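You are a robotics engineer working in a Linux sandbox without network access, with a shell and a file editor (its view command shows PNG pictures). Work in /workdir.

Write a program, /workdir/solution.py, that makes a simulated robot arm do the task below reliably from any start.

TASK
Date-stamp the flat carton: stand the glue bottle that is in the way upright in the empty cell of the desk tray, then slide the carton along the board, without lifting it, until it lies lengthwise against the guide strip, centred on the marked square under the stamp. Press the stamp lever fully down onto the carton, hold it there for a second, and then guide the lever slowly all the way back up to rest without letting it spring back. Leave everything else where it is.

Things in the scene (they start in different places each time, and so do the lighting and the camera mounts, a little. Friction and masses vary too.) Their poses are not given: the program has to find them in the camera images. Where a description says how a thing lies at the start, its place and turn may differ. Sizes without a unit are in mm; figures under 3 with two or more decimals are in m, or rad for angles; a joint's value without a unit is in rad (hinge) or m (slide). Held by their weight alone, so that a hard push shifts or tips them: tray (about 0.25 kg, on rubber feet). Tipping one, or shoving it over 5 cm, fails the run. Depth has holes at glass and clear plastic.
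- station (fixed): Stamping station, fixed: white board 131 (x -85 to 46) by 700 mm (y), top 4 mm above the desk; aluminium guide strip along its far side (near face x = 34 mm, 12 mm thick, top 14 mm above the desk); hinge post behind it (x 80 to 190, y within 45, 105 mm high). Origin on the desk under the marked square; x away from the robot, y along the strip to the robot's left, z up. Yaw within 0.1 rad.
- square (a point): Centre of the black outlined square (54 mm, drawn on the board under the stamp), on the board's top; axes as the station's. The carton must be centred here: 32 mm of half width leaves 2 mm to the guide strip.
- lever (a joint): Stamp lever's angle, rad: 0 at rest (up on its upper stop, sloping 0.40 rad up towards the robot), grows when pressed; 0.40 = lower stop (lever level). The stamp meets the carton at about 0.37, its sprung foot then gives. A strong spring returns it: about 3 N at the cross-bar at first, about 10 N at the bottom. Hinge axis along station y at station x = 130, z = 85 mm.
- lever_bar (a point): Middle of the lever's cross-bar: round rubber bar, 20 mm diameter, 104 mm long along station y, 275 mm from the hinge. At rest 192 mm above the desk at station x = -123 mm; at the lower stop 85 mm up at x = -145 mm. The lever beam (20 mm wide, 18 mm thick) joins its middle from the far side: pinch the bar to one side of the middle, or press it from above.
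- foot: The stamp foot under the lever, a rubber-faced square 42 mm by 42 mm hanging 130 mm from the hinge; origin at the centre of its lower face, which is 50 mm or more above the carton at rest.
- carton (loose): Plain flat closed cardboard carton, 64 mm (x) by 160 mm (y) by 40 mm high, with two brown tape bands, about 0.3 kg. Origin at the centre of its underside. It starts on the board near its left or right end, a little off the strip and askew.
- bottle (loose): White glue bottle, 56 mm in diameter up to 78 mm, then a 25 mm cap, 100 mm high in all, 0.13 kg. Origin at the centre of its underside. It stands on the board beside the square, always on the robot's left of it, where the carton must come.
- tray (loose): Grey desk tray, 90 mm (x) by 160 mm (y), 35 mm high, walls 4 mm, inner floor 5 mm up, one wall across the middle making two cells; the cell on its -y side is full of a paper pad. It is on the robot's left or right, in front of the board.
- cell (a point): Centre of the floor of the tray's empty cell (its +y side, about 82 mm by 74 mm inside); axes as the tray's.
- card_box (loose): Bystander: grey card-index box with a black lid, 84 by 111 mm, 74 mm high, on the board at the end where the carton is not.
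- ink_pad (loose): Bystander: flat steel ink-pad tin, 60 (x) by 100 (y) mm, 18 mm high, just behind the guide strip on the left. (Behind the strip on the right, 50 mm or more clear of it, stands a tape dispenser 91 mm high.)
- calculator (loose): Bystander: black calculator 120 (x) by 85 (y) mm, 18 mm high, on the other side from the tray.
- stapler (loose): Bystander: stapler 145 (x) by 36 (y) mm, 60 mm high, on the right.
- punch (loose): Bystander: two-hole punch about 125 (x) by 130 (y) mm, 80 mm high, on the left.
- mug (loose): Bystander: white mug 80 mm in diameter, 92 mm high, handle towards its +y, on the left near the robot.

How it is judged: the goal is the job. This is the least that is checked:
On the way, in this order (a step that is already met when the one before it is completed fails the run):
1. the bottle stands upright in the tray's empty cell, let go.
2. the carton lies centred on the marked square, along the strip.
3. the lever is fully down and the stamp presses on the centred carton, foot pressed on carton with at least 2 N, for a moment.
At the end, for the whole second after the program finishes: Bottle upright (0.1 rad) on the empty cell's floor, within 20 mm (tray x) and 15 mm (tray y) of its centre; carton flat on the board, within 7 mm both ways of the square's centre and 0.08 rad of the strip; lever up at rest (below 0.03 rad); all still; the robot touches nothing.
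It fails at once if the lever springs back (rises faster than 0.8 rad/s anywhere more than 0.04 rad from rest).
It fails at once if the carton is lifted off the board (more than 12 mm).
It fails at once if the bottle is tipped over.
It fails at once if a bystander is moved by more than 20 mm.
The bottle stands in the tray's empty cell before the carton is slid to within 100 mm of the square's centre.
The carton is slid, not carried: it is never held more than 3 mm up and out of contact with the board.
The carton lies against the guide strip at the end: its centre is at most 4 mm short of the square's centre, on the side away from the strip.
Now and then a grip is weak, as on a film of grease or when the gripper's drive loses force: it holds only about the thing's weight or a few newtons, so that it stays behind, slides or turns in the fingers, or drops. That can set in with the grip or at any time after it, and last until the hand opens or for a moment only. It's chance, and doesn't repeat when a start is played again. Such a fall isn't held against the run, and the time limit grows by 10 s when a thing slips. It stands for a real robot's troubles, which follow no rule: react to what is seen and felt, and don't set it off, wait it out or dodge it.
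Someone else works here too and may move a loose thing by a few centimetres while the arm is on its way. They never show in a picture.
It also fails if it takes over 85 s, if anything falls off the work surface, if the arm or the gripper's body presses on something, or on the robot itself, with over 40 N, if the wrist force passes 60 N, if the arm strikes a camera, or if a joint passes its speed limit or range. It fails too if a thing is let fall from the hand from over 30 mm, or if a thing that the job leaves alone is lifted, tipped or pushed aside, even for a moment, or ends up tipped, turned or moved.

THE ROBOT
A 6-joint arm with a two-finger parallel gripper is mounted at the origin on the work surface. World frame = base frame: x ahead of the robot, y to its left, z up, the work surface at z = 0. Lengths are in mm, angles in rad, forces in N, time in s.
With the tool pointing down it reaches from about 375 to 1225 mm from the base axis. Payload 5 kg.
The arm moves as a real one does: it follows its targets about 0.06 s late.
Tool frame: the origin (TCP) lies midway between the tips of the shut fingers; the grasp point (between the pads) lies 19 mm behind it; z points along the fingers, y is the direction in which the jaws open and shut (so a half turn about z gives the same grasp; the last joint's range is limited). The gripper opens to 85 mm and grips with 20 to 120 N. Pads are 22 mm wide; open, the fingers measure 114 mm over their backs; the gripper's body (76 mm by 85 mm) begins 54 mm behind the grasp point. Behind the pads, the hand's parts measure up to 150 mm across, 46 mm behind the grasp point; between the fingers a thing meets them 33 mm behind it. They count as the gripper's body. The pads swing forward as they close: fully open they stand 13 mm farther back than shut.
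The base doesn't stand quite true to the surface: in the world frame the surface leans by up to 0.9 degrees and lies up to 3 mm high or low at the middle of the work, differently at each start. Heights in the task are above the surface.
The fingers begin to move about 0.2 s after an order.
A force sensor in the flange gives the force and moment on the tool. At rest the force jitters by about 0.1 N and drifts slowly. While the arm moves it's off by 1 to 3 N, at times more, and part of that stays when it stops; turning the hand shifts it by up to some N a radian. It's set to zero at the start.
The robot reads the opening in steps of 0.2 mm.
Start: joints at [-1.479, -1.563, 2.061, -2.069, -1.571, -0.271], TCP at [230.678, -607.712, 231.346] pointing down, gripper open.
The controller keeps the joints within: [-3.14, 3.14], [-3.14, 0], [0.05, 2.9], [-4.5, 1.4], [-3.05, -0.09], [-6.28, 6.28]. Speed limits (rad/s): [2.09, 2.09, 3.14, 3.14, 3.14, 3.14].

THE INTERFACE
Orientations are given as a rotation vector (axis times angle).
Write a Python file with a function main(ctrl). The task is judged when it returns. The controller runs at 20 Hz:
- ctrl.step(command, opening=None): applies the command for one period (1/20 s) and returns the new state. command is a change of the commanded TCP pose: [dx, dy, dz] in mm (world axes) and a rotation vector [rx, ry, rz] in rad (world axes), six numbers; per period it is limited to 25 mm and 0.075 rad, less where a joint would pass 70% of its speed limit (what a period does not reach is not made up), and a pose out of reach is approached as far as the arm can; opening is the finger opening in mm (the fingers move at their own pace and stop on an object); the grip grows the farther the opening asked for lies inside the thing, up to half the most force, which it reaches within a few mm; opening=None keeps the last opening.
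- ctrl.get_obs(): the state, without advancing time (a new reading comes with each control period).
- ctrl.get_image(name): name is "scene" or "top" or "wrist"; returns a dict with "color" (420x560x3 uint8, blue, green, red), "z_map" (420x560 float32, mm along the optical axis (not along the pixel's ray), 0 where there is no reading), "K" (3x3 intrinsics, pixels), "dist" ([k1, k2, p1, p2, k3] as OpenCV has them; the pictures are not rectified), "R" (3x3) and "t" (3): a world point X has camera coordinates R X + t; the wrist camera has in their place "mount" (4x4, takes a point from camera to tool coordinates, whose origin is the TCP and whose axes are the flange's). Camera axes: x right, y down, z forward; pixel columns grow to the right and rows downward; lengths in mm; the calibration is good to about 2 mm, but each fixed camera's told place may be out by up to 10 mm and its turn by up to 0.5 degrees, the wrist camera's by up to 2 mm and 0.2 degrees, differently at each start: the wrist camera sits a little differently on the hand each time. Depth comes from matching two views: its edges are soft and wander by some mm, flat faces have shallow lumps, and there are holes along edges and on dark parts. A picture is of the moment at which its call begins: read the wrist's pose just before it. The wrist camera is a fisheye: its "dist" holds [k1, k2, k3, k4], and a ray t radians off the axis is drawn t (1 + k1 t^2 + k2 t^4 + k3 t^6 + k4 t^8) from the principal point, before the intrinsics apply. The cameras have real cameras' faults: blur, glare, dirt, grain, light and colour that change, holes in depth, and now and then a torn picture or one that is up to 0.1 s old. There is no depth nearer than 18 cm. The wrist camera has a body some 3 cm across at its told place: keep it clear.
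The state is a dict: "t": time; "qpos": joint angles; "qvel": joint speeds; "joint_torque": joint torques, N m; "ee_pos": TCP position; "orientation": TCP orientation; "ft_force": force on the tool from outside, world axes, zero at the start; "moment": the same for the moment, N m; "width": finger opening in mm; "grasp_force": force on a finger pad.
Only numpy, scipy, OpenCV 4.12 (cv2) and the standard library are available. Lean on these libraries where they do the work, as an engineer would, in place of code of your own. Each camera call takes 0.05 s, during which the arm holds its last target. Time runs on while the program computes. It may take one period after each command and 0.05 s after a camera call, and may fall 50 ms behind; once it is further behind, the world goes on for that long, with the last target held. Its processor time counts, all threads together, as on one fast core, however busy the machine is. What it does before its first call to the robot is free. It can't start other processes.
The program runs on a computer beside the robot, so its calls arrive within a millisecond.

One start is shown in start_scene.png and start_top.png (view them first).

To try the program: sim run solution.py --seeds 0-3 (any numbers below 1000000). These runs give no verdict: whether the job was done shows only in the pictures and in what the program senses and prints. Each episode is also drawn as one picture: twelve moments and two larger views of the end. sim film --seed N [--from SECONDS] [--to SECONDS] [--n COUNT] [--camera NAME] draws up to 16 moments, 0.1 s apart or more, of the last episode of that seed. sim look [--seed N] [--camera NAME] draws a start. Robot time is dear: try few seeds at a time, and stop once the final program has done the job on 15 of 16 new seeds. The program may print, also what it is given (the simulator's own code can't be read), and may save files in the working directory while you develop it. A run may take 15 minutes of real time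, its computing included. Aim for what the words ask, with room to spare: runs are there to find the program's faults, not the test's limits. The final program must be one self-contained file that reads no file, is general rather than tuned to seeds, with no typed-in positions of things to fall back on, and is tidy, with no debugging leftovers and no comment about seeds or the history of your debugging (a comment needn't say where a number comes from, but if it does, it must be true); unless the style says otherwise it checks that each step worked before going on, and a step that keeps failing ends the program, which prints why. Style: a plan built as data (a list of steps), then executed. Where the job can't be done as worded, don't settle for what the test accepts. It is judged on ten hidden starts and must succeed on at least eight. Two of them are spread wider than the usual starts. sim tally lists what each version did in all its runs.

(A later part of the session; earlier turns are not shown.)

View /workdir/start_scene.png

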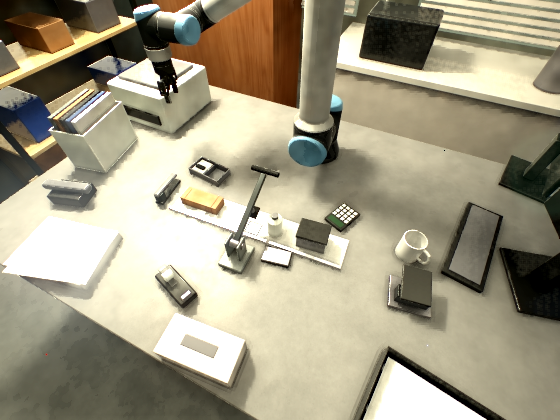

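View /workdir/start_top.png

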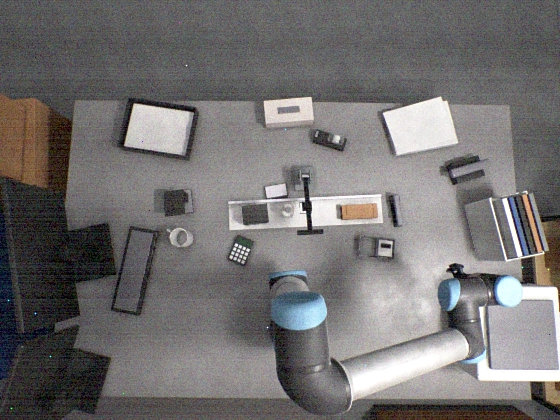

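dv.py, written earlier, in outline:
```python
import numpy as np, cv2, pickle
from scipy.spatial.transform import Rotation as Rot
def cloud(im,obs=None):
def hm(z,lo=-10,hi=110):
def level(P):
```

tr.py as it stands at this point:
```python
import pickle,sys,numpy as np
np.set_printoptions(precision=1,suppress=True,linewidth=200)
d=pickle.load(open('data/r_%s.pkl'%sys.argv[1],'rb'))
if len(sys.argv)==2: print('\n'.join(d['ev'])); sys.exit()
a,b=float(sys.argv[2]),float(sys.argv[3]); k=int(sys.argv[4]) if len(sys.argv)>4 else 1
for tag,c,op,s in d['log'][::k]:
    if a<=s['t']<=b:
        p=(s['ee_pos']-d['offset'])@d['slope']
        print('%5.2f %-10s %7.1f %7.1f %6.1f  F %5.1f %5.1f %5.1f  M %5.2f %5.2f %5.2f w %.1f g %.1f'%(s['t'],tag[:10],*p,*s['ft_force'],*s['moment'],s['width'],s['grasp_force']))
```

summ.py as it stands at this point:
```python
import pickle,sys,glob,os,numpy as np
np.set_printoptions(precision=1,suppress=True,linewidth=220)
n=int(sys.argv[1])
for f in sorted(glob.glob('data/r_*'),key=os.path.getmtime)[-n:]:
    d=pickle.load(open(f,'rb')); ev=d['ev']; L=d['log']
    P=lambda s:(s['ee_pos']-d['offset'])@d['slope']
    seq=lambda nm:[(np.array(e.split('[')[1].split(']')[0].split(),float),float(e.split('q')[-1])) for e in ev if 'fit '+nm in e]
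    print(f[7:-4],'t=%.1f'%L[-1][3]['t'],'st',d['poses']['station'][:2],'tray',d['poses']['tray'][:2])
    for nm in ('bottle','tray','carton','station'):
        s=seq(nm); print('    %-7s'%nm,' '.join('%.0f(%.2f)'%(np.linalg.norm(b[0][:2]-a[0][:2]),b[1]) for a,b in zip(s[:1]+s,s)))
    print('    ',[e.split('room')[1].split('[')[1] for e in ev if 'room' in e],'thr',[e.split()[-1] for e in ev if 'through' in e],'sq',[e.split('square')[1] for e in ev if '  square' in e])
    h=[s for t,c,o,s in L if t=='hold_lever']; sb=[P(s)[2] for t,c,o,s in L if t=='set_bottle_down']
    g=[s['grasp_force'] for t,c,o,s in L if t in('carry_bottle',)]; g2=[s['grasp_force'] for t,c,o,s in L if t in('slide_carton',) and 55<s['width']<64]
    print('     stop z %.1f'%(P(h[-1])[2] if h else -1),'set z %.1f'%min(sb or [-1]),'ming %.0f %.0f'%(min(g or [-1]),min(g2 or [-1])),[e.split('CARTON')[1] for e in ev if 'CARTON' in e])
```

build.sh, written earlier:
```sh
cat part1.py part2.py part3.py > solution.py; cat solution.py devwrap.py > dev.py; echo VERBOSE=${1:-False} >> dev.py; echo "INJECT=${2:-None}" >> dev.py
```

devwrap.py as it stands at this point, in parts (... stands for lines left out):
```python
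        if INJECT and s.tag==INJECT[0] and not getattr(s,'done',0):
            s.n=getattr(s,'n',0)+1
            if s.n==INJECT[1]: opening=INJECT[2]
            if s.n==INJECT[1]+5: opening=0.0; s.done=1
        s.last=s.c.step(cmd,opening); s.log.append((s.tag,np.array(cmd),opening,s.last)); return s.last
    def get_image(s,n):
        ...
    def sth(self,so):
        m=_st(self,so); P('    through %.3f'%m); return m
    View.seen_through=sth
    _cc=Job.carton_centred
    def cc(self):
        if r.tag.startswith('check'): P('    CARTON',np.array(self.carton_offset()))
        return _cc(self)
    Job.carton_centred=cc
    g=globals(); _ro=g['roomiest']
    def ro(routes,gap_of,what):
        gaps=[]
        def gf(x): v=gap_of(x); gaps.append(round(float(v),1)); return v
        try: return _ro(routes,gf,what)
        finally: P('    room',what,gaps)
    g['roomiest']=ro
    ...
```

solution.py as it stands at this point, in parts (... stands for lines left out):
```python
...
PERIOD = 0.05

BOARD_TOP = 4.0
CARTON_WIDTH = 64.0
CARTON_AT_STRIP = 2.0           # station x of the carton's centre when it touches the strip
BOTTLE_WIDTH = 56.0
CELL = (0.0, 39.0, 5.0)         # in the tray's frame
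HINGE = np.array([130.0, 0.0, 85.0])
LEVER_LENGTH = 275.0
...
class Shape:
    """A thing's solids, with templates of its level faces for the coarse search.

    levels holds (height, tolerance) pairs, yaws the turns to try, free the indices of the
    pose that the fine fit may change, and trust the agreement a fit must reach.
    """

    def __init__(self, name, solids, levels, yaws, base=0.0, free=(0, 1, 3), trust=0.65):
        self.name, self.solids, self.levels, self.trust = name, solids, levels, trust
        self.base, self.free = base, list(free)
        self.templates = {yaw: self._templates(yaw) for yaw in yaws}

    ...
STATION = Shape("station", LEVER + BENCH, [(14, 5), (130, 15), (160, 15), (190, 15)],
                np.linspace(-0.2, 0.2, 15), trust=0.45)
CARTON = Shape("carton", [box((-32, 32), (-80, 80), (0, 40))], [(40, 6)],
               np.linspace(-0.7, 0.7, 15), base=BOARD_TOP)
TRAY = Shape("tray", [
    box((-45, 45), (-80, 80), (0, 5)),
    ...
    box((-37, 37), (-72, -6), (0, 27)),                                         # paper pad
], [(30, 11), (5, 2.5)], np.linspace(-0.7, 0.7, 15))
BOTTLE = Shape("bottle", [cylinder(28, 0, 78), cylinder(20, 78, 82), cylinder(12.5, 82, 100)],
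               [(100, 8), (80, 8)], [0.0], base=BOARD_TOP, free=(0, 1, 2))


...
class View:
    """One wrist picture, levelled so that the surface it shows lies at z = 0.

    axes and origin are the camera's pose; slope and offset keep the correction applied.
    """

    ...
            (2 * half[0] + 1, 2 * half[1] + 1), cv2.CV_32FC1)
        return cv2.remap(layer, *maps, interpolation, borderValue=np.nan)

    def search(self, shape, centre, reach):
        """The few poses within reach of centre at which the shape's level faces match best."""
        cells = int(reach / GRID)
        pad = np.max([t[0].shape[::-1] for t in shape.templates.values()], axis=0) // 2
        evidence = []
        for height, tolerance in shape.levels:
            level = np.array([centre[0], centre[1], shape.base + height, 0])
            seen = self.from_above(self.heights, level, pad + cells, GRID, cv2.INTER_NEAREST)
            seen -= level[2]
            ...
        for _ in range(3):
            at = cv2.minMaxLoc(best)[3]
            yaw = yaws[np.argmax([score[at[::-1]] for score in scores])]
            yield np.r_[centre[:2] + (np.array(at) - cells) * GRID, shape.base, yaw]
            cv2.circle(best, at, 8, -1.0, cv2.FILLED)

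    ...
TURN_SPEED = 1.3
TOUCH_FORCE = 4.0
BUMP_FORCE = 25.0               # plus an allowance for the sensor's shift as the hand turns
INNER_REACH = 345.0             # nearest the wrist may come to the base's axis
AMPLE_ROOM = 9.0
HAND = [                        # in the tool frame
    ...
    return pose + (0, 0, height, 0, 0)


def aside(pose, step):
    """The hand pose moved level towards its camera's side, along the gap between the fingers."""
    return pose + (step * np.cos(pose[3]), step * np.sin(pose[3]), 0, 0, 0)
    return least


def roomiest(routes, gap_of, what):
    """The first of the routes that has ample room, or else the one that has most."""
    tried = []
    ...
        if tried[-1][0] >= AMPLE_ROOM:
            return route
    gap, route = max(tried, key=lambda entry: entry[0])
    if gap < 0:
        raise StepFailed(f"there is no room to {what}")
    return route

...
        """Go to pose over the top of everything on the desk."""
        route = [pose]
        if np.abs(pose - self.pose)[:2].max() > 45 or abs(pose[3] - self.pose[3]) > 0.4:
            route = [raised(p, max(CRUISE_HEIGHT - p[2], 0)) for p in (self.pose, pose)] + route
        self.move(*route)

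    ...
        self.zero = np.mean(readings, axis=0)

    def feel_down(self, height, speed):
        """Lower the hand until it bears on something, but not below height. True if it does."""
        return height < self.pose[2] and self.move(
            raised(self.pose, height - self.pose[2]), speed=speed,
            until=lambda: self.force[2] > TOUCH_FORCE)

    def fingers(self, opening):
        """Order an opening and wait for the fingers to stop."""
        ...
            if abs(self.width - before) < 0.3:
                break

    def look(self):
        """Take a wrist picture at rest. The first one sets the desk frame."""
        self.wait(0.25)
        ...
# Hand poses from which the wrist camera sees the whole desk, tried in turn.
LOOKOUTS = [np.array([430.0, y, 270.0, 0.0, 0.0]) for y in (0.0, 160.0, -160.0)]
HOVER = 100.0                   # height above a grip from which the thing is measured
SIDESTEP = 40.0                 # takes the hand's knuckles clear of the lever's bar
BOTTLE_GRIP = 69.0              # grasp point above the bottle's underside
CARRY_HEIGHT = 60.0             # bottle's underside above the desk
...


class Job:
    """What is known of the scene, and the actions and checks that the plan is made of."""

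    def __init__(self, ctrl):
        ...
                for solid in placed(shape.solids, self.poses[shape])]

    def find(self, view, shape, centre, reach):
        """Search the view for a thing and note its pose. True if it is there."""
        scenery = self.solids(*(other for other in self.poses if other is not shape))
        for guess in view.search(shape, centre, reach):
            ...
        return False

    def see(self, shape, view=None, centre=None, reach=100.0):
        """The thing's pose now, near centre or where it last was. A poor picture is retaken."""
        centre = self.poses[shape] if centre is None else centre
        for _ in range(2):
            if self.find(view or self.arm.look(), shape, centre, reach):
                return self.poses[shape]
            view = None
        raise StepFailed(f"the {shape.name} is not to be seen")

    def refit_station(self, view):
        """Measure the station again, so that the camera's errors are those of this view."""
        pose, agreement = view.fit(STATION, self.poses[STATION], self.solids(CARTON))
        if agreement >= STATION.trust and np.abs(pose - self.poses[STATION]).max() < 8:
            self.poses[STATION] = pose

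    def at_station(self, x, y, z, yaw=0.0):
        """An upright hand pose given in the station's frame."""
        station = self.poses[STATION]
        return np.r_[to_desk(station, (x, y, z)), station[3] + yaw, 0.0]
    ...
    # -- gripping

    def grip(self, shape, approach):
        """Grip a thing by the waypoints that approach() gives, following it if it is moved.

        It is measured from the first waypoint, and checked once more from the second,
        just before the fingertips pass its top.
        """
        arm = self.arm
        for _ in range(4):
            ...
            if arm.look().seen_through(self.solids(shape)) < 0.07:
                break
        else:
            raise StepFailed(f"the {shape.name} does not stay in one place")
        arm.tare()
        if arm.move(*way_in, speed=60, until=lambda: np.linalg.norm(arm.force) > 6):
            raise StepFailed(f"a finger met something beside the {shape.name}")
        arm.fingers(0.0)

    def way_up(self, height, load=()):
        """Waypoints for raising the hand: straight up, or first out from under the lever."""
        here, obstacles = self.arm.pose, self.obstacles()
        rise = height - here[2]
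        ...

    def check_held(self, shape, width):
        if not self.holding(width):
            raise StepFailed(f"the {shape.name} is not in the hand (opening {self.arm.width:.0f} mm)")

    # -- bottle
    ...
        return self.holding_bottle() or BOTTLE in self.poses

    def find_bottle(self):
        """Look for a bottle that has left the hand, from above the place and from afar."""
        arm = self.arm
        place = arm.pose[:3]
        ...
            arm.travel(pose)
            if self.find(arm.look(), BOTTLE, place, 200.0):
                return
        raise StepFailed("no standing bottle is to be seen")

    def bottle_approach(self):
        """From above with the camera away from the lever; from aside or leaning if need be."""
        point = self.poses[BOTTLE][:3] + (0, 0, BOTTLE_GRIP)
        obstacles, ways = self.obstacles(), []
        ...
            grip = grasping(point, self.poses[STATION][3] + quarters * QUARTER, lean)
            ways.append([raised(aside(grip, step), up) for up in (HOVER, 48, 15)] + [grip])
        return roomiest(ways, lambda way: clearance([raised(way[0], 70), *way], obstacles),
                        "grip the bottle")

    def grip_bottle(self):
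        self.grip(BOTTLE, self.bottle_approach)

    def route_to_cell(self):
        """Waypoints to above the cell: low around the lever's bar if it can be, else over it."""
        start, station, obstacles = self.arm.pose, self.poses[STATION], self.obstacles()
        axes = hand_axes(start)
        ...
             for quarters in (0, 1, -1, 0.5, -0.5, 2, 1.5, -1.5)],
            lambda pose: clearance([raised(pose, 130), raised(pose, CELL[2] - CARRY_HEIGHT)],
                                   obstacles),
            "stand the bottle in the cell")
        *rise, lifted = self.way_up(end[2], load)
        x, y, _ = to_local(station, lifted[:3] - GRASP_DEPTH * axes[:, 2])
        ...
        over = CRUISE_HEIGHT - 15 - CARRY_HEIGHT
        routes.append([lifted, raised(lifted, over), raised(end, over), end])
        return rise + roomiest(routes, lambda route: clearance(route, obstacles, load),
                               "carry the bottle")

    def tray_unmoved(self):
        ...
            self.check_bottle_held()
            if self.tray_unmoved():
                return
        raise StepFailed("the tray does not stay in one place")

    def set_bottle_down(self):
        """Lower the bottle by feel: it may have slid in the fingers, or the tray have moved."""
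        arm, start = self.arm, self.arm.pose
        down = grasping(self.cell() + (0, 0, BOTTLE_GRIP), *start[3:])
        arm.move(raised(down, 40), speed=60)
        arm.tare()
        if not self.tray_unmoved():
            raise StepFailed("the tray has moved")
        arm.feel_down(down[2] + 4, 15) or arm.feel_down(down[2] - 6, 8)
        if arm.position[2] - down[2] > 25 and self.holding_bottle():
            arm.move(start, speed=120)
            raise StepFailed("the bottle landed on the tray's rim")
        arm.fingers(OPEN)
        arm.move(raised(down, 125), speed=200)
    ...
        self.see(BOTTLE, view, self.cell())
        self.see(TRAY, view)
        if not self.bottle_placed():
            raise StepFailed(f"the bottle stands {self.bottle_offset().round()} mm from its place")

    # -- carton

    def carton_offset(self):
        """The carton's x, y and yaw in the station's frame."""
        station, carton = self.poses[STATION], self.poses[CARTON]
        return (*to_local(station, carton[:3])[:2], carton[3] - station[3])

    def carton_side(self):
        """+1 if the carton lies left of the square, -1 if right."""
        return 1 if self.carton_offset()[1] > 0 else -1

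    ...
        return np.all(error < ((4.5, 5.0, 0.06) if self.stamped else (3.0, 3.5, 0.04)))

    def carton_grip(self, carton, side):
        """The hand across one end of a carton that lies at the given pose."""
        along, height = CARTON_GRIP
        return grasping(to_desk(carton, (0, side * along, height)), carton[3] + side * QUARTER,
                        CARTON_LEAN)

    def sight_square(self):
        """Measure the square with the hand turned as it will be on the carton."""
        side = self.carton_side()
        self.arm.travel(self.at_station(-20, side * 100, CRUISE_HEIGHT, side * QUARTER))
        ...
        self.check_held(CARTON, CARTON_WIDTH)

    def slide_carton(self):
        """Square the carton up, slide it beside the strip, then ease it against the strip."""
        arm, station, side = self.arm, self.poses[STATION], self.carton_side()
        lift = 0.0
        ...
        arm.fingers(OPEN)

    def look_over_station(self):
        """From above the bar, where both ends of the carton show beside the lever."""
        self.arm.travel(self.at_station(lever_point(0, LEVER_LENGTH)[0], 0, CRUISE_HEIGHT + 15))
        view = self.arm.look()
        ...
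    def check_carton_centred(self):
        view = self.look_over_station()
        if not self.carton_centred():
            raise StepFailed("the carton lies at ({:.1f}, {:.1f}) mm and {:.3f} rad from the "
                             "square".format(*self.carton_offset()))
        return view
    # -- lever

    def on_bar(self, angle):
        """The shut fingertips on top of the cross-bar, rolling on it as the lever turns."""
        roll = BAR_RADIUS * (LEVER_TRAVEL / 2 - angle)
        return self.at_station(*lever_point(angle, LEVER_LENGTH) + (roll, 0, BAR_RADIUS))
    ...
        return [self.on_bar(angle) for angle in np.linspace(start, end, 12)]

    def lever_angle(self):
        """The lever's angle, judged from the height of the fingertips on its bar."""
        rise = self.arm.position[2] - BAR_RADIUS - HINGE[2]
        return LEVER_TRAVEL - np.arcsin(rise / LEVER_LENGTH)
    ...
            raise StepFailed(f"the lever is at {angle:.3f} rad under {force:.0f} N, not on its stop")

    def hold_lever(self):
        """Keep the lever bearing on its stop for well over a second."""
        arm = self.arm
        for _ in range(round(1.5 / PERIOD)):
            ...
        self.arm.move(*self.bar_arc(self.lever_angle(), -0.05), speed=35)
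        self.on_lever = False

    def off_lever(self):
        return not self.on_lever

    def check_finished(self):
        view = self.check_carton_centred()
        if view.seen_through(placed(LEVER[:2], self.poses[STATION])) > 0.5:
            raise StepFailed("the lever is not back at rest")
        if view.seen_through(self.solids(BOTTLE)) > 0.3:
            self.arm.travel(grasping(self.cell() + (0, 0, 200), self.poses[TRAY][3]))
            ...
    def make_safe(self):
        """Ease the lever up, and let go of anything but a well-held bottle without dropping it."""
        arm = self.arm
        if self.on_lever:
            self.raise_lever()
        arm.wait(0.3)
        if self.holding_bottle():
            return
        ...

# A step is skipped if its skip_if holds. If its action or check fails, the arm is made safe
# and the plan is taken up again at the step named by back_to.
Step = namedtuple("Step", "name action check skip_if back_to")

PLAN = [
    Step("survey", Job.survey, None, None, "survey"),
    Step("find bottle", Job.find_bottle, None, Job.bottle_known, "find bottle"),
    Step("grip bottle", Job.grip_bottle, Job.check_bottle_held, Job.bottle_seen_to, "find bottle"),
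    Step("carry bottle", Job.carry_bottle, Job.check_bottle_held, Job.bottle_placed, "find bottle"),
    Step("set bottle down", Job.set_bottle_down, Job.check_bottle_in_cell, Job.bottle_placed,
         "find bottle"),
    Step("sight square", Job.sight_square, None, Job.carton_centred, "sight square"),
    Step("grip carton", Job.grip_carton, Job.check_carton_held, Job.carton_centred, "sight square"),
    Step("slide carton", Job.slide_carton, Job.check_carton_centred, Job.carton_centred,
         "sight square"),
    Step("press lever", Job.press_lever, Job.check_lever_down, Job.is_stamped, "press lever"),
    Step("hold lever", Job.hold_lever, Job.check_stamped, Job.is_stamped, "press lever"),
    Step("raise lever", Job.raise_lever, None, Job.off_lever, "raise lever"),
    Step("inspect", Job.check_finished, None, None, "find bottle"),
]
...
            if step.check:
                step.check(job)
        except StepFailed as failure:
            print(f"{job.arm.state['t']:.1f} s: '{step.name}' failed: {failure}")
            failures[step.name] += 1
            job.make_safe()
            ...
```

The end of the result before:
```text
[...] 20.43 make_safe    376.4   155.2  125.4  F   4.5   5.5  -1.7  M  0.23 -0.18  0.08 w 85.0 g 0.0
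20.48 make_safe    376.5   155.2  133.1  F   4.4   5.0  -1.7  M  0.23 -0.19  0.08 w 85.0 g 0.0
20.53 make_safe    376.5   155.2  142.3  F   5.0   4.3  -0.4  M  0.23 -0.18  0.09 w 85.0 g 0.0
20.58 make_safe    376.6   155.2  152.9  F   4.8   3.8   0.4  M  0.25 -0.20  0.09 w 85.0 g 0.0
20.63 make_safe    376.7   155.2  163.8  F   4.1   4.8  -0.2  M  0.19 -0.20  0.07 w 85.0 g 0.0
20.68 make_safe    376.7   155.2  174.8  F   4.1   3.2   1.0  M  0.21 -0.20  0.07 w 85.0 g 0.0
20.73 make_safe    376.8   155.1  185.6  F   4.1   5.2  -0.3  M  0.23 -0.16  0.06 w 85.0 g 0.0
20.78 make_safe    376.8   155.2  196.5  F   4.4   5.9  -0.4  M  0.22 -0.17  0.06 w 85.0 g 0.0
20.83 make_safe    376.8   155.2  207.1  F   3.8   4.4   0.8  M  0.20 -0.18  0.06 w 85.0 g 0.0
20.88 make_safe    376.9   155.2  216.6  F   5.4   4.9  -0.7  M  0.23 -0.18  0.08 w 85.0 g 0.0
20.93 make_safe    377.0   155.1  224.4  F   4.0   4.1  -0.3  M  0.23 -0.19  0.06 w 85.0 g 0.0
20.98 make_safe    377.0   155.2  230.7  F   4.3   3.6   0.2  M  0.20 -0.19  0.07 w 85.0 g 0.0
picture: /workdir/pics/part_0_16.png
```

```bash
cd /workdir; python3 -c "
from dv import *
import glob
for f in glob.glob('data/c1_*'):
    shots,log=pickle.load(open(f,'rb'))
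    P=np.vstack([cloud(shots[i][2],shots[i][1]).reshape(-1,3) for i in (0,1)]); P=P[np.isfinite(P[:,0])]
    for y0,y1 in((-900,-500),(-500,-200),(100,400),(400,700)):
        S=P[(P[:,0]<-200)&(P[:,2]>60)&(P[:,1]>y0)&(P[:,1]<y1)]
        print((y0,y1),len(S),np.percentile(S[:,0],[99,90,50]).round() if len(S) else '',end=' | ')
    print()
"; python3 tr.py 82756 7.2 9.5
```

View /workdir/pics/part_0_16.png

```text
(-900, -500) 2907 [-613. -629. -643.] | (-500, -200) 277 [ -209. -1042. -1650.] | (100, 400) 4753 [-539. -554. -637.] | (400, 700) 5514 [-543. -557. -780.] | 
(-900, -500) 3301 [-611. -622. -637.] | (-500, -200) 245 [ -573. -1424. -1499.] | (100, 400) 5066 [-532. -545. -627.] | (400, 700) 6262 [-531. -546. -813.] | 
(-900, -500) 2234 [-617. -628. -641.] | (-500, -200) 88 [ -212.  -861. -1028.] | (100, 400) 4555 [-545. -559. -640.] | (400, 700) 5031 [-544. -558. -750.] | 
(-900, -500) 3087 [-606. -618. -632.] | (-500, -200) 290 [ -209. -1027. -1162.] | (100, 400) 4683 [-531. -545. -630.] | (400, 700) 5396 [-530. -547. -872.] | 
 7.28 carry_bott   548.0    55.8   54.5  F   4.8  -4.0  -1.1  M -0.05 -0.05  0.20 w 54.0 g 63.1
 7.33 carry_bott   547.5    55.9   55.6  F   4.7  -4.4  -2.7  M -0.01  0.04  0.21 w 54.0 g 63.1
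 7.38 carry_bott   547.2    55.9   58.5  F   5.1  -3.9  -3.5  M -0.01  0.03  0.20 w 54.0 g 63.1
 7.43 carry_bott   547.2    55.9   63.1  F   5.1  -3.5  -1.9  M -0.01 -0.00  0.23 w 54.0 g 63.1
 7.48 carry_bott   547.2    55.9   69.2  F   5.5  -3.5  -2.6  M -0.01 -0.01  0.24 w 54.0 g 63.1
 7.53 carry_bott   547.3    56.2   76.8  F   4.5  -4.9   0.3  M -0.08 -0.01  0.21 w 57.2 g 0.0
 7.58 carry_bott   547.6    57.5   85.0  F   4.8  -5.7  -0.5  M -0.12 -0.01  0.19 w 57.4 g 0.0
 7.63 carry_bott   547.9    60.3   92.9  F   6.2  -3.4   1.8  M -0.12 -0.02  0.21 w 57.4 g 0.0
 7.68 carry_bott   547.7    64.2   99.6  F   6.1  -4.4   1.3  M -0.06 -0.10  0.21 w 57.4 g 0.0
 7.73 carry_bott   546.3    68.9  104.7  F   7.1  -3.3   0.3  M -0.05 -0.12  0.22 w 57.4 g 0.0
 7.78 carry_bott   543.3    74.2  108.1  F   6.8  -3.9   1.2  M -0.05 -0.12  0.22 w 51.7 g 0.0
 7.83 carry_bott   538.7    80.0  109.8  F   7.3  -5.0   0.7  M -0.04 -0.13  0.23 w 44.3 g 0.0
 7.88 carry_bott   535.1    83.7  110.1  F  -0.0   1.5   0.1  M  0.74  0.76  0.23 w 36.7 g 0.0
 7.93 make_safe    537.2    81.5  109.9  F   6.2  -5.9  -0.1  M -0.20 -0.14  0.23 w 29.3 g 0.0
 7.98 make_safe    538.6    80.3  110.0  F   5.6  -4.4  -0.2  M -0.08 -0.08  0.19 w 21.8 g 0.0
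 8.03 make_safe    538.8    80.0  110.0  F   4.7  -4.0  -0.0  M -0.03  0.00  0.20 w 14.2 g 0.0
 8.08 make_safe    538.8    80.0  109.9  F   4.7  -3.8   0.1  M -0.01  0.02  0.21 w 6.7 g 0.0
 8.13 make_safe    538.8    79.9  109.9  F   4.3  -3.7  -0.0  M -0.01  0.02  0.20 w 0.5 g 0.0
 8.18 make_safe    538.8    80.0  109.8  F   4.6  -3.6   0.1  M  0.00  0.01  0.19 w 0.0 g 0.0
 8.23 make_safe    538.7    80.0  109.9  F   4.5  -3.7   0.1  M -0.01  0.01  0.20 w 0.0 g 0.0
 8.28 make_safe    538.8    80.0  109.8  F   4.5  -3.6   0.2  M  0.01  0.03  0.19 w 0.0 g 0.0
 8.33 make_safe    538.7    80.0  109.9  F   4.6  -3.8   0.3  M -0.02  0.01  0.20 w 0.0 g 0.0
 8.38 make_safe    538.7    80.0  109.9  F   4.5  -3.7   0.1  M -0.02  0.00  0.18 w 0.0 g 0.0
 8.43 make_safe    538.7    80.0  109.8  F   4.6  -3.9   0.2  M -0.02  0.01  0.20 w 5.9 g 0.0
 8.48 make_safe    538.8    80.0  109.8  F   4.5  -3.8   0.2  M -0.01  0.02  0.20 w 13.3 g 0.0
 8.53 make_safe    538.8    80.0  109.9  F   4.6  -3.8   0.1  M -0.00  0.02  0.20 w 20.9 g 0.0
 8.58 make_safe    538.7    80.0  109.8  F   4.5  -3.8   0.3  M -0.01  0.01  0.19 w 28.3 g 0.0
 8.63 make_safe    538.8    80.0  109.9  F   4.5  -3.7   0.2  M  0.00  0.03  0.19 w 35.8 g 0.0
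 8.68 make_safe    538.8    80.0  109.9  F   4.3  -3.7   0.4  M -0.01  0.01  0.19 w 43.2 g 0.0
 8.73 make_safe    538.7    80.0  109.8  F   4.6  -3.8   0.1  M -0.01  0.01  0.20 w 50.8 g 0.0
 8.78 make_safe    538.8    80.0  109.8  F   4.5  -3.8   0.2  M -0.04  0.01  0.21 w 58.1 g 0.0
 8.83 make_safe    538.8    80.0  109.9  F   4.6  -3.7   0.2  M -0.01  0.02  0.20 w 65.3 g 0.0
 8.88 make_safe    538.7    80.0  109.8  F   4.7  -3.8   0.1  M -0.02  0.00  0.20 w 72.4 g 0.0
 8.93 make_safe    538.8    80.0  109.9  F   4.5  -3.8   0.1  M -0.02  0.02  0.20 w 79.0 g 0.0
 8.98 make_safe    538.8    80.0  109.9  F   4.6  -3.7   0.2  M -0.03  0.01  0.21 w 84.4 g 0.0
 9.03 make_safe    538.7    80.0  109.8  F   4.4  -3.7   0.2  M -0.02  0.02  0.20 w 85.0 g 0.0
 9.08 make_safe    538.7    80.0  109.8  F   4.6  -3.9   0.3  M -0.01  0.00  0.19 w 85.0 g 0.0
 9.13 make_safe    538.7    80.0  109.8  F   4.7  -3.9   0.4  M -0.00  0.01  0.20 w 85.0 g 0.0
 9.18 make_safe    538.7    80.0  109.8  F   4.6  -3.7  -0.0  M -0.01  0.01  0.20 w 85.0 g 0.0
 9.23 make_safe    538.7    80.0  110.1  F   4.5  -3.4  -0.9  M -0.01  0.03  0.20 w 85.0 g 0.0
 9.28 make_safe    538.6    80.0  111.5  F   5.1  -3.7  -1.3  M -0.02  0.03  0.20 w 85.0 g 0.0
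 9.33 make_safe    538.5    80.0  114.5  F   5.5  -3.6  -1.1  M -0.01  0.01  0.22 w 85.0 g 0.0
 9.38 make_safe    538.5    80.0  119.0  F   5.3  -4.5  -1.7  M -0.01  0.00  0.21 w 85.0 g 0.0
 9.43 make_safe    538.5    80.0  125.2  F   3.8  -4.5  -1.8  M -0.01  0.00  0.21 w 85.0 g 0.0
 9.48 make_safe    538.5    80.0  132.9  F   4.2  -3.2  -1.1  M -0.01  0.00  0.20 w 85.0 g 0.0
```

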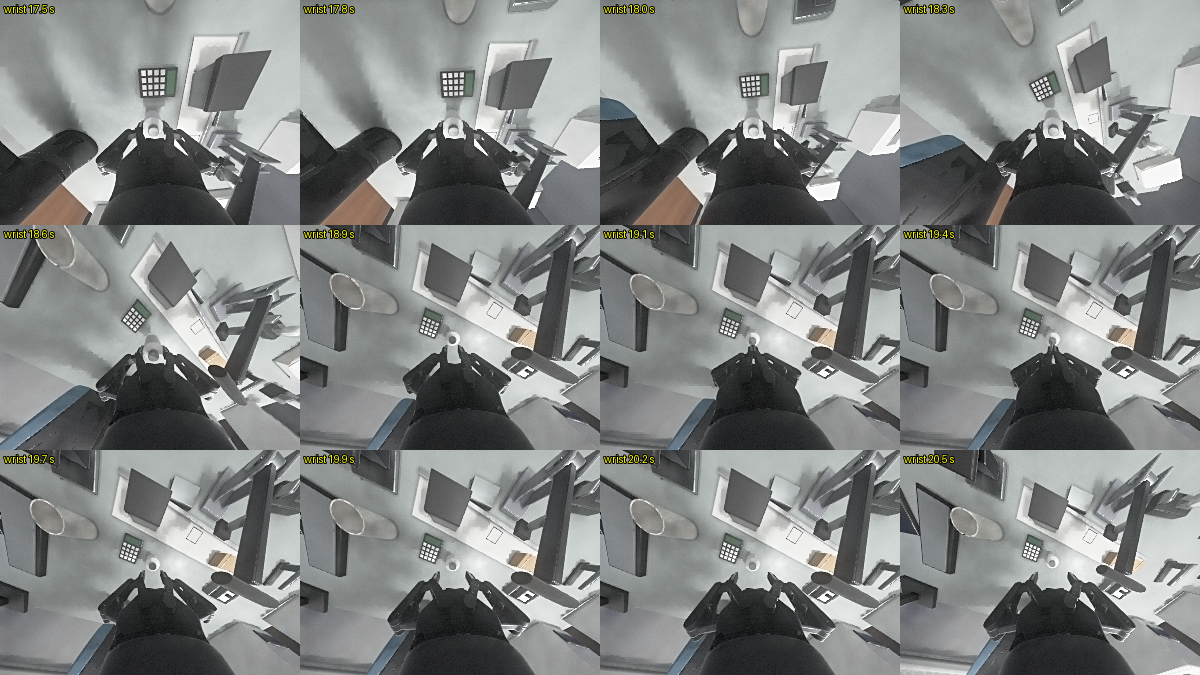

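```bash
cd /workdir; python3 - <<'E'
s=open('part1.py').read()
s=s.replace('''    levels holds (height, tolerance) pairs, yaws the turns to try, free the indices of the
    pose that the fine fit may change, and trust the agreement a fit must reach.
''','''    levels holds (height, tolerance) pairs, yaws the turns to try, bases the heights it may
    stand at, free the indices of the pose that the fine fit may change, and trust the
    agreement that a fit must reach.
''').replace("yaws, base=0.0, free","yaws, bases=(0.0,), free").replace("self.base, self.free = base, list","self.bases, self.free = bases, list")
s=s.replace("15), base=BOARD_TOP)","15), bases=(BOARD_TOP,))").replace("[0.0], base=BOARD_TOP, free","[0.0], bases=(BOARD_TOP, 22.0, 44.0), free=(0, 1, 2))#").replace("#=(0, 1, 2))","")
s=s.replace("def search(self, shape, centre, reach):","def search(self, shape, centre, reach, base):").replace("shape.base + height","base + height").replace("shape.base, yaw]","base, yaw]")
s=s.replace("    axes and origin are the camera's pose; slope and offset keep the correction applied.","    axes and origin are the camera's levelled pose; slope and offset undo the levelling.")
open('part1.py','w').write(s)

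s=open('part2.py').read()
s=s.replace("INNER_REACH = 345.0","INNER_REACH = 310.0")
s=s.replace("def roomiest(routes, gap_of, what):","def roomiest(routes, gap_of, what, least=0.0):").replace("    if gap < 0:\n        raise","    if gap < least:\n        raise")
old=s[s.index("    def look(self)"):]
new='''    def look(self, level=False):
        """Take a wrist picture at rest. With level, the desk frame is set from it."""
        self.wait(0.25)
        rotation = Rotation.from_rotvec(self.state["orientation"])
        self.sent = self.state["ee_pos"], rotation      # makes up any motion that was cut short
        image = self.ctrl.get_image("wrist")
        if self.rays is None:
            self.rays = pixel_rays(image)
        camera = self.slope.T @ rotation.as_matrix() @ image["mount"][:3]
        view = View(image, self.rays, camera[:, :3], camera[:, 3] + self.position)
        if level:
            self.offset = self.offset + self.slope @ view.offset
            self.slope = self.slope @ view.slope
            self.pose[:3] = self.position
        return view


'''
s=s.replace(old,new)
s=s.replace('''        """Lower the hand until it bears on something, but not below height. True if it does."""
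        return height < self.pose[2] and self.move(
            raised(self.pose, height - self.pose[2]), speed=speed,
            until=lambda: self.force[2] > TOUCH_FORCE)
''','''        """Lower the hand until it bears on something, but not below height."""
        self.move(at_height(self.pose, height), speed=speed,
                  until=lambda: self.force[2] > TOUCH_FORCE)
''')
s=s.replace('''def aside(''','''def at_height(pose, height):
    return raised(pose, height - pose[2])


def aside(''')
s=s.replace("[raised(p, max(CRUISE_HEIGHT - p[2], 0)) for p in (self.pose, pose)]","[at_height(p, max(CRUISE_HEIGHT, p[2])) for p in (self.pose, pose)]")
open('part2.py','w').write(s)
E
cat > part3.py <<'E'
# ---------------------------------------------------------------- the job

# Hand poses from which the wrist camera sees the whole desk, tried in turn.
LOOKOUTS = [np.array([430.0, y, 270.0, 0.0, 0.0]) for y in (0.0, 160.0, -160.0)]
HOVER = 100.0                   # height above a grip from which the thing is measured
SIDESTEP = 40.0                 # takes the hand's knuckles clear of the lever's bar
SQUEEZE = 12.0                  # opening asked for inside a thing's width
BOTTLE_GRIP = 69.0              # grasp point above the bottle's underside
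CARRY_HEIGHT = 60.0             # bottle's underside above the desk: just clear of the tray
FRONT = -192.0                  # station x at which the hand passes in front of the bar
CARTON_GRIP = (60.0, 34.0)      # grasp point along from the carton's centre, and above its base
CARTON_LEAN = 0.3               # away from the lever
SLIDE_FORCE = 5.0               # keeps the sliding carton on the board
STRIP_FORCE = 8.0
STOP_FORCE = 18.0               # well above the lever's spring
OFF_BAR = -0.05                 # lever angle at which the fingertips have left the bar


class Job:
    """What is known of the scene, and the actions and checks that the plan is made of."""

    def __init__(self, ctrl):
        self.arm = Arm(ctrl)
        self.poses = {}
        self.lookouts = cycle(LOOKOUTS)
        self.clutter = None
        self.centred = self.on_lever = self.stamped = False

    # -- knowing where things are

    def solids(self, *shapes):
        return [solid for shape in shapes if shape in self.poses
                for solid in placed(shape.solids, self.poses[shape])]

    def find(self, view, shape, centre, reach):
        """Search the view for a thing and note its pose. True if it is there."""
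        scenery = self.solids(*(other for other in self.poses if other is not shape))
        for base in shape.bases:
            for guess in view.search(shape, centre, reach, base):
                pose, agreement = view.fit(shape, guess, scenery)
                if agreement >= shape.trust:
                    self.poses[shape] = pose
                    return True
        return False

    def see(self, shape, view=None, centre=None, reach=100.0):
        """The thing's pose now, near centre or where it last was. A poor picture is retaken."""
        centre = self.poses[shape] if centre is None else centre
        for _ in range(2):
            if self.find(view or self.arm.look(), shape, centre, reach):
                return self.poses[shape]
            view = None
        raise StepFailed(f"the {shape.name} is not to be seen")

    def refit_station(self, view):
        """Measure the station again, so that the camera's errors are those of this view."""
        pose, agreement = view.fit(STATION, self.poses[STATION], self.solids(CARTON))
        if agreement >= STATION.trust and np.abs(pose - self.poses[STATION]).max() < 8:
            self.poses[STATION] = pose

    def at_station(self, x, y, z, yaw=0.0):
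        """An upright hand pose given in the station's frame."""
        station = self.poses[STATION]
        return np.r_[to_desk(station, (x, y, z)), station[3] + yaw, 0.0]

    def obstacles(self):
        known = placed(LEVER, self.poses[STATION]) + self.solids(TRAY, CARTON)
        return np.vstack([self.clutter, lattice(known, 12.0)])

    def cell(self):
        return to_desk(self.poses[TRAY], CELL)

    def survey(self):
        self.arm.travel(next(self.lookouts))
        view = self.arm.look(level=True)
        station = self.see(STATION, view, view.origin + (100, 0, 0), 300.0)
        for shape, reach in ((TRAY, 650.0), (CARTON, 320.0), (BOTTLE, 220.0)):
            self.see(shape, view, station, reach)
        points = view.raised_points()
        self.clutter = points[distance(self.solids(*self.poses), points) > 18]

    # -- gripping

    def grip(self, shape, approach):
        """Grip a thing by the waypoints that approach() gives, following it if it is moved.

        It is measured from the first waypoint, and checked once more from the second,
        just before the fingertips pass its top.
        """
        arm = self.arm
        for _ in range(4):
            arm.travel(approach()[0])
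            expected = self.poses[shape]
            if np.abs(self.see(shape) - expected)[:2].max() > 10:
                continue
            _, gate, *way_in = approach()
            arm.move(gate, speed=160)
            if arm.look().seen_through(self.solids(shape)) < 0.08:
                break
        else:
            raise StepFailed(f"the {shape.name} does not stay in one place")
        arm.tare()
        if arm.move(*way_in, speed=60, until=lambda: np.linalg.norm(arm.force) > 7):
            raise StepFailed(f"a finger met something beside the {shape.name}")
        arm.fingers(GRIP_WIDTH[shape] - SQUEEZE)

    def holding(self, shape):
        return abs(self.arm.width - GRIP_WIDTH[shape]) < 5

    def check_held(self, shape):
        if not self.holding(shape):
            raise StepFailed(f"the {shape.name} is not in the hand")

    def way_up(self, height, load=()):
        """Waypoints for raising the hand: straight up, or first out from under the lever."""
        here, obstacles = self.arm.pose, self.obstacles()
        ways = [[at_height(here, height)]]
        if height > here[2] + 15:
            out = aside(here, SIDESTEP)
            ways.append([raised(here, 15), raised(out, 15), at_height(out, height)])
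        return max(ways, key=lambda way: min(
            clearance([raised(here, 15), *way], obstacles, load), AMPLE_ROOM))

    # -- bottle

    def bottle_offset(self):
        return to_local(self.poses[TRAY], self.poses[BOTTLE][:3]) - CELL

    def bottle_placed(self):
        return BOTTLE in self.poses and np.all(np.abs(self.bottle_offset()) < (16, 12, 6))

    def bottle_known(self):
        return self.holding(BOTTLE) or BOTTLE in self.poses

    def bottle_fetched(self):
        return self.holding(BOTTLE) or self.bottle_placed()

    def find_bottle(self):
        """Look for a bottle that has left the hand, from above the place and from afar."""
        arm, place = self.arm, self.arm.pose
        for pose in (place, next(self.lookouts)):
            arm.travel(pose)
            if self.find(arm.look(), BOTTLE, place, 200.0):
                return
        raise StepFailed("no standing bottle is to be seen")

    def bottle_approach(self):
        """From above with the camera away from the lever; from aside or leaning if need be."""
        point = self.poses[BOTTLE][:3] + (0, 0, BOTTLE_GRIP)
        obstacles, ways = self.obstacles(), []
        for lean, quarters, step in product((0.0, 0.25, 0.45), (1, 0, -1, 2), (0.0, SIDESTEP)):
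            grip = grasping(point, self.poses[STATION][3] + quarters * QUARTER, lean)
            ways.append([raised(aside(grip, step), up) for up in (HOVER, 48, 15)] + [grip])
        return roomiest(ways, lambda way: clearance([raised(way[0], 70), *way], obstacles),
                        "grip the bottle")

    def grip_bottle(self):
        self.grip(BOTTLE, self.bottle_approach)

    def check_bottle_held(self):
        self.check_held(BOTTLE)

    def route_to_cell(self):
        """Waypoints to above the cell: low around the lever's bar if it can be, else over it."""
        start, station, obstacles = self.arm.pose, self.poses[STATION], self.obstacles()
        axes = hand_axes(start)
        underside = (0, 0, -GRASP_DEPTH) - BOTTLE_GRIP * axes[2]
        load = placed(BOTTLE.solids, np.r_[underside, 0], axes.T)

        def carried(point, yaw):
            return grasping((*point[:2], CARRY_HEIGHT + BOTTLE_GRIP), yaw, start[4])

        def via(x, y, yaw):
            return carried(to_desk(station, (x, y, 0)), yaw)

        def room(route):
            return clearance(route, obstacles, load)

        end = roomiest(
            [carried(self.cell(), self.poses[TRAY][3] + quarters * QUARTER)
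             for quarters in (0, 1, -1, 0.5, -0.5, 2, 1.5, -1.5)],
            lambda pose: clearance([raised(pose, 130), raised(pose, CELL[2] - CARRY_HEIGHT)],
                                   obstacles),
            "stand the bottle in the cell")
        *rise, lifted = self.way_up(end[2], load)
        x, y, _ = to_local(station, lifted[:3] - GRASP_DEPTH * axes[:, 2])
        side = np.sign(y)
        out = [lifted, via(x, side * max(abs(y), 100), start[3]),
               via(min(x, -100), side * 125, start[3]), via(FRONT, side * 130, start[3])]
        past = via(FRONT, np.clip(to_local(station, self.cell())[1], -120, 120), station[3])
        low = [[lifted, end], out[:3] + [end], out + [end]]
        if x < -150:
            low.append([lifted, via(FRONT, y, station[3]), past, end])
        low.append(out + [via(FRONT, side * 130, station[3]), past, end])
        try:
            return rise + roomiest(low, room, "carry the bottle low", least=5.0)
        except StepFailed:
            over = CRUISE_HEIGHT - 15 - CARRY_HEIGHT
            return rise + roomiest([[lifted, raised(lifted, over), raised(end, over), end]], room,
                                   "carry the bottle")

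    def tray_unmoved(self):
        expected = self.cell()
        self.see(TRAY)
        return np.linalg.norm(self.cell() - expected) < 6

    def carry_bottle(self):
        self.poses.pop(BOTTLE, None)
        for _ in range(4):
            self.arm.move(*self.route_to_cell(), speed=220, until=lambda: not self.holding(BOTTLE))
            self.check_bottle_held()
            if self.tray_unmoved():
                return
        raise StepFailed("the tray does not stay in one place")

    def set_bottle_down(self):
        """Lower the bottle by feel: it may have slid in the fingers, or the tray have moved."""
        arm, start = self.arm, self.arm.pose
        down = grasping(self.cell() + (0, 0, BOTTLE_GRIP), *start[3:])
        arm.move(raised(down, 40), speed=60)
        if not self.tray_unmoved():
            raise StepFailed("the tray has moved")
        arm.tare()
        arm.feel_down(down[2] + 4, 15)
        arm.feel_down(down[2] - 5, 8)
        if arm.position[2] - down[2] > 25 and self.holding(BOTTLE):
            arm.move(start, speed=120)
            raise StepFailed("the bottle landed on the tray's rim")
        arm.fingers(OPEN)

    def check_let_go(self):
        if self.arm.width < OPEN - 5:
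            raise StepFailed("the fingers did not open")

    def look_into_cell(self):
        arm = self.arm
        arm.move(at_height(arm.pose, max(arm.pose[2], CRUISE_HEIGHT)), speed=250)
        arm.travel(np.r_[self.cell()[:2], arm.pose[2:]])
        view = arm.look()
        self.poses.pop(BOTTLE, None)
        self.see(BOTTLE, view, self.cell())
        self.see(TRAY, view)

    def check_bottle_placed(self):
        if not self.bottle_placed():
            raise StepFailed(f"the bottle stands {self.bottle_offset().round()} mm from its place")

    # -- carton

    def carton_offset(self):
        """The carton's x, y and yaw in the station's frame."""
        station, carton = self.poses[STATION], self.poses[CARTON]
        return np.r_[to_local(station, carton[:3])[:2], carton[3] - station[3]]

    def carton_side(self):
        """+1 if the carton lies left of the square, -1 if right."""
        return 1 if self.carton_offset()[1] > 0 else -1

    def carton_centred(self):
        return self.centred

    def carton_grip(self, carton, side):
        """The hand across one end of a carton that lies at the given pose."""
        along, height = CARTON_GRIP
        return grasping(to_desk(carton, (0, side * along, height)), carton[3] + side * QUARTER,
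                        CARTON_LEAN)

    def sight_square(self):
        """Measure the square with the hand turned as it will be on the carton."""
        side = self.carton_side()
        self.arm.travel(self.at_station(-20, side * 100, CRUISE_HEIGHT, side * QUARTER))
        view = self.arm.look()
        self.see(CARTON, view, reach=250.0)
        self.refit_station(view)
        station = self.poses[STATION]
        square = view.marked_square(station)
        if square is not None and np.abs(square).max() < 4:
            station[:3] = to_desk(station, (*square, 0))

    def carton_approach(self):
        grip = self.carton_grip(self.poses[CARTON], self.carton_side())
        return [raised(grip, HOVER), raised(grip, 32), grip]

    def grip_carton(self):
        self.grip(CARTON, self.carton_approach)

    def check_carton_held(self):
        self.check_held(CARTON)

    def slide_carton(self):
        """Square the carton up, slide it beside the strip, then ease it against the strip."""
        arm, station, side = self.arm, self.poses[STATION], self.carton_side()
        lift = 0.0

        def carton_at(gap, y):
            centre = to_desk(station, (CARTON_AT_STRIP - gap, y, BOARD_TOP))
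            return self.carton_grip(np.r_[centre, station[3]], side)

        def keep_on_board():
            nonlocal lift
            lift = np.clip(lift + 0.008 * (arm.force[2] - SLIDE_FORCE), -3, 2)
            return lift

        arm.move(carton_at(7, self.carton_offset()[1] * 0.6), carton_at(7, 0), speed=70,
                 trim=keep_on_board, until=lambda: not self.holding(CARTON))
        self.check_carton_held()
        arm.wait(0.1)
        before, to_strip = arm.force, turn("z", station[3])[:, 0]
        arm.move(raised(carton_at(-6, 0), lift), speed=6,
                 until=lambda: (before - arm.force) @ to_strip > STRIP_FORCE)
        arm.fingers(OPEN)

    def look_from_bar(self):
        self.arm.travel(self.at_station(lever_point(0, LEVER_LENGTH)[0], 0, CRUISE_HEIGHT + 15))
        return self.arm.look()

    def look_at_carton(self):
        """From above the bar, where both ends of the carton show beside the lever."""
        view = self.look_from_bar()
        self.see(CARTON, view, self.poses[STATION], 320.0)
        self.refit_station(view)

    def check_carton_centred(self):
        """A little more is allowed after stamping, as the foot may drag the carton slightly."""
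        offset = self.carton_offset()
        allowed = (4.5, 5.0, 0.06) if self.stamped else (3.0, 3.8, 0.045)
        self.centred = np.all(np.abs(offset - (CARTON_AT_STRIP, 0, 0)) < allowed)
        if not self.centred:
            raise StepFailed("the carton lies at ({:.1f}, {:.1f}) mm and {:.3f} rad from the "
                             "square".format(*offset))

    # -- lever

    def on_bar(self, angle):
        """The shut fingertips on top of the cross-bar, rolling on it as the lever turns."""
        roll = BAR_RADIUS * (LEVER_TRAVEL / 2 - angle)
        return self.at_station(*lever_point(angle, LEVER_LENGTH) + (roll, 0, BAR_RADIUS))

    def bar_arc(self, start, end):
        return [self.on_bar(angle) for angle in np.linspace(start, end, 12)]

    def lever_angle(self):
        """The lever's angle, judged from the height of the fingertips on its bar."""
        rise = self.arm.position[2] - BAR_RADIUS - HINGE[2]
        return LEVER_TRAVEL - np.arcsin(rise / LEVER_LENGTH)

    def carton_stamped(self):
        return self.stamped

    def off_lever(self):
        return not self.on_lever

    def press_lever(self):
        arm = self.arm
        arm.fingers(0.0)
        arm.travel(self.on_bar(OFF_BAR))
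        arm.tare()
        self.on_lever = True

        def at_stop():
            return arm.force[2] > STOP_FORCE

        if not arm.move(*self.bar_arc(OFF_BAR, LEVER_TRAVEL - 0.045), speed=50, until=at_stop):
            arm.move(self.on_bar(LEVER_TRAVEL + 0.04), speed=7, until=at_stop)

    def check_lever_down(self):
        angle, force = self.lever_angle(), self.arm.force[2]
        if abs(angle - LEVER_TRAVEL) > 0.035 or force < STOP_FORCE - 5:
            raise StepFailed(f"the lever is at {angle:.3f} rad under {force:.0f} N, off its stop")

    def hold_lever(self):
        """Keep the lever bearing on its stop for well over a second."""
        arm = self.arm
        for _ in range(round(1.5 / PERIOD)):
            arm.send(raised(arm.pose, np.clip(0.006 * (arm.force[2] - STOP_FORCE), -0.1, 0.1)))

    def check_stamped(self):
        self.check_lever_down()
        self.stamped = True

    def raise_lever(self):
        self.arm.move(*self.bar_arc(self.lever_angle(), OFF_BAR), speed=35)
        self.on_lever = False

    def check_lever_at_rest(self):
        if self.look_from_bar().seen_through(placed(LEVER[:2], self.poses[STATION])) > 0.5:
            raise StepFailed("the lever is not back at rest")

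    # -- after a failure

    def make_safe(self):
        """Ease the lever up, then open and raise the hand unless it still holds the bottle."""
        arm = self.arm
        if self.on_lever:
            self.raise_lever()
        arm.wait(0.2)
        if self.holding(BOTTLE) and BOTTLE not in self.poses:
            return
        arm.fingers(OPEN)
        if STATION in self.poses and self.clutter is not None and arm.pose[2] < CRUISE_HEIGHT:
            arm.move(*self.way_up(CRUISE_HEIGHT), speed=220)


# ---------------------------------------------------------------- the plan

# A step is skipped if its skip_if holds. If its action or its check fails, the arm is made
# safe and the plan is taken up again at the step named by back_to.
Step = namedtuple("Step", "name action check skip_if back_to")

PLAN = [
    Step("survey", Job.survey, None, None, "survey"),
    Step("find bottle", Job.find_bottle, None, Job.bottle_known, "find bottle"),
    Step("grip bottle", Job.grip_bottle, Job.check_bottle_held, Job.bottle_fetched, "find bottle"),
    Step("carry bottle", Job.carry_bottle, Job.check_bottle_held, Job.bottle_placed, "find bottle"),
    Step("stand bottle", Job.set_bottle_down, Job.check_let_go, Job.bottle_placed, "find bottle"),
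    Step("view bottle", Job.look_into_cell, Job.check_bottle_placed, None, "find bottle"),
    Step("sight square", Job.sight_square, None, Job.carton_centred, "view carton"),
    Step("grip carton", Job.grip_carton, Job.check_carton_held, Job.carton_centred, "sight square"),
    Step("slide carton", Job.slide_carton, Job.check_let_go, Job.carton_centred, "sight square"),
    Step("view carton", Job.look_at_carton, Job.check_carton_centred, None, "sight square"),
    Step("press lever", Job.press_lever, Job.check_lever_down, Job.carton_stamped, "view carton"),
    Step("hold lever", Job.hold_lever, Job.check_stamped, Job.carton_stamped, "view carton"),
    Step("raise lever", Job.raise_lever, Job.check_lever_at_rest, None, "raise lever"),
    Step("review carton", Job.look_at_carton, Job.check_carton_centred, None, "sight square"),
    Step("review bottle", Job.look_into_cell, Job.check_bottle_placed, None, "find bottle"),
]
ATTEMPTS = 4


def execute(plan, job):
    """Work through the plan. Raises StepFailed if a step keeps failing."""
    names, failures = [step.name for step in plan], Counter()
    index = 0
    while index < len(plan):
        step = plan[index]
        index += 1
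        if step.skip_if and step.skip_if(job):
            continue
        try:
            step.action(job)
            if step.check:
                step.check(job)
        except StepFailed as failure:
            print(f"{job.arm.state['t']:.1f} s: '{step.name}' failed: {failure}")
            job.make_safe()
            failures[step.name] += 1
            if failures[step.name] == ATTEMPTS:
                raise StepFailed(f"'{step.name}' failed {ATTEMPTS} times: {failure}") from None
            index = names.index(step.back_to)


def main(ctrl):
    cv2.setNumThreads(1)
    job = Job(ctrl)
    try:
        execute(PLAN, job)
    except StepFailed as failure:
        print(f"Giving up: {failure}")
        return
    print("Done. Bottle ({:.1f}, {:.1f}) mm from the cell's centre; carton ({:.1f}, {:.1f}) mm and "
          "{:.3f} rad from the square.".format(*job.bottle_offset()[:2], *job.carton_offset()))
E
python3 - <<'E'
s=open('/workdir/part3.py').read()
s=s.replace('''    def off_lever(self):
        return not self.on_lever

''','')
s=s.replace('''        self.arm.move(*self.bar_arc(self.lever_angle(), OFF_BAR), speed=35)
        self.on_lever = False
''','''        if self.on_lever:
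            self.arm.move(*self.bar_arc(self.lever_angle(), OFF_BAR), speed=35)
            self.on_lever = False
''').replace('''        if self.on_lever:
            self.raise_lever()
''','''        self.raise_lever()
''').replace("if STATION in self.poses and self.clutter is not None and","if self.clutter is not None and")
s=s.replace("SQUEEZE = 12.0 ","GRIP_WIDTH = {BOTTLE: 56.0, CARTON: 64.0}\nSQUEEZE = 12.0 ")
open('/workdir/part3.py','w').write(s)
s=open('/workdir/part1.py').read()
s=s.replace("CARTON_WIDTH = 64.0\n","").replace("BOTTLE_WIDTH = 56.0\n","")
open('/workdir/part1.py','w').write(s)
s=open('/workdir/devwrap.py').read()
s=s.replace("_cc=Job.carton_centred","_cc=Job.carton_offset").replace("np.array(self.carton_offset())","_cc(self)").replace("Job.carton_centred=cc","Job.carton_offset=cc")
s=s.replace("def ro(routes,gap_of,what):","def ro(routes,gap_of,what,**k):").replace("_ro(routes,gf,what)","_ro(routes,gf,what,**k)").replace("'make',","'make','look',").replace("opening=0.0; s.done","opening=44.0; s.done")
open('/workdir/devwrap.py','w').write(s)
E
grep -n "bases=" part1.py; sh build.sh; awk 'length>100' solution.py; sim run dev.py --seeds 12 | grep -v drawn;  sh build.sh False "('carry_bottle',75,57.5)"; sim run dev.py --seeds 7 | grep -v drawn; sh build.sh False "('slide_carton',25,68)"; sed -i 's/opening=44.0; s.done/opening=52.0; s.done/' dev.py; sim run dev.py --seeds 3 | grep -v drawn; python3 summ.py 3
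```

```text
125:    def __init__(self, name, solids, levels, yaws, bases=(0.0,), free=(0, 1, 3), trust=0.65):
164:               np.linspace(-0.7, 0.7, 15), bases=(BOARD_TOP,))
173:               [(100, 8), (80, 8)], [0.0], bases=(BOARD_TOP, 22.0, 44.0), free=(0, 1, 2))
seed 12: ran (49.06 s, 0.31 s of it while the program computed)
  peaks (forces smoothed over 0.04 s; joint_speed as a share of its limit): {'wrist_N': 26.06, 'joint_speed': 0.58}
  printed:
    Done. Bottle (0.4, 1.2) mm from the cell's centre; carton (0.3, 0.4) mm and 0.009 rad from the square.
    /workdir/data/r_70670.pkl end t=47.7
1 run
seed 7: ran (63.24 s, 0.34 s of it while the program computed)
  peaks (forces smoothed over 0.04 s; joint_speed as a share of its limit): {'wrist_N': 24.14, 'joint_speed': 0.53}
  printed:
    12.1 s: 'carry bottle' failed: the bottle is not in the hand
    19.6 s: 'carry bottle' failed: the bottle is not in the hand
    Done. Bottle (0.4, 0.9) mm from the cell's centre; carton (0.5, -0.6) mm and 0.009 rad from the square.
    /workdir/data/r_98533.pkl end t=61.8
1 run
seed 3: ran (54.13 s, 0.23 s of it while the program computed)
  peaks (forces smoothed over 0.04 s; joint_speed as a share of its limit): {'wrist_N': 23.59, 'joint_speed': 0.53}; upsets: ['tray was moved 25 mm at 8.5 s']
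  printed:
    25.1 s: 'slide carton' failed: the hand met something hard
    Done. Bottle (-0.4, -0.1) mm from the cell's centre; carton (1.1, 1.2) mm and 0.003 rad from the square.
    /workdir/data/r_31662.pkl end t=52.8
1 run
70670 t=47.7 st [518.9 155.3] tray [ 503.3 -323.2]
    bottle  0(0.86) 1(0.91) 542(0.89) 0(0.90)
    tray    0(0.90) 1(0.79) 0(0.80) 0(0.77) 0(0.78)
    carton  0(0.97) 1(0.96) 1(0.97) 225(0.89) 1(0.91)
    station 0(0.68) 0(0.92) 1(0.77) 0(0.77)
     ['40.6]', '40.1]', '20.0]', '-3.5, -3.6, -1.9, 16.0]'] thr ['0.022', '0.010', '0.059'] sq [' [0. 0.]']
     stop z 91.8 set z 54.5 ming 63 61 [' [ 0.912 -0.721  0.023]', ' [0.267 0.447 0.009]', ' [0.267 0.447 0.009]']
98533 t=61.8 st [559.2 -47.6] tray [ 360.8 -351.6]
    bottle  0(0.92) 2(0.94) 275(0.90) 1(0.95) 1(0.87) 0(0.94) 100(0.90) 1(0.91)
    tray    0(0.89) 1(0.79) 0(0.79) 1(0.75) 0(0.79)
    carton  0(0.96) 2(0.97) 1(0.98) 235(0.90) 1(0.94)
    station 0(0.65) 1(0.93) 2(0.79) 1(0.79)
     ['4.9, 11.4]', '4.6, 9.8]', '20.0]', '-4.0, -10.7, -14.9, 20.1]', '49.1]', '48.2]', '20.0]', '25.0]', '48.0]', '47.8]', '20.0]', '25.0]'] thr ['0.030', '0.029', '0.033', '0.006', '0.045'] sq [' [ 0.5 -0.5]']
     stop z 93.4 set z 54.4 ming 0 63 [' [1.808 0.046 0.011]', ' [ 0.473 -0.638  0.009]', ' [ 0.473 -0.638  0.009]']
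31662 t=52.8 st [552.2  -0.4] tray [290.  337.7]
    bottle  0(0.89) 1(0.96) 397(0.91) 1(0.90)
    tray    0(0.89) 26(0.80) 0(0.79) 0(0.80) 0(0.78) 0(0.77)
    carton  0(0.96) 1(0.96) 1(0.98) 93(0.97) 0(0.98) 152(0.92) 1(0.92)
    station 0(0.65) 1(0.92) 0(0.91) 0(0.78) 0(0.78)
     ['8.6, 10.4]', '8.6, 10.6]', '20.0]', '-2.2, 20.5]', '20.0]', '25.0]'] thr ['0.021', '0.006', '0.005', '0.032'] sq [' [1. 0.]', ' [1. 0.]']
     stop z 92.7 set z 55.2 ming 63 57 [' [1.773 0.269 0.   ]', ' [1.099 1.196 0.003]', ' [1.099 1.196 0.003]']
```

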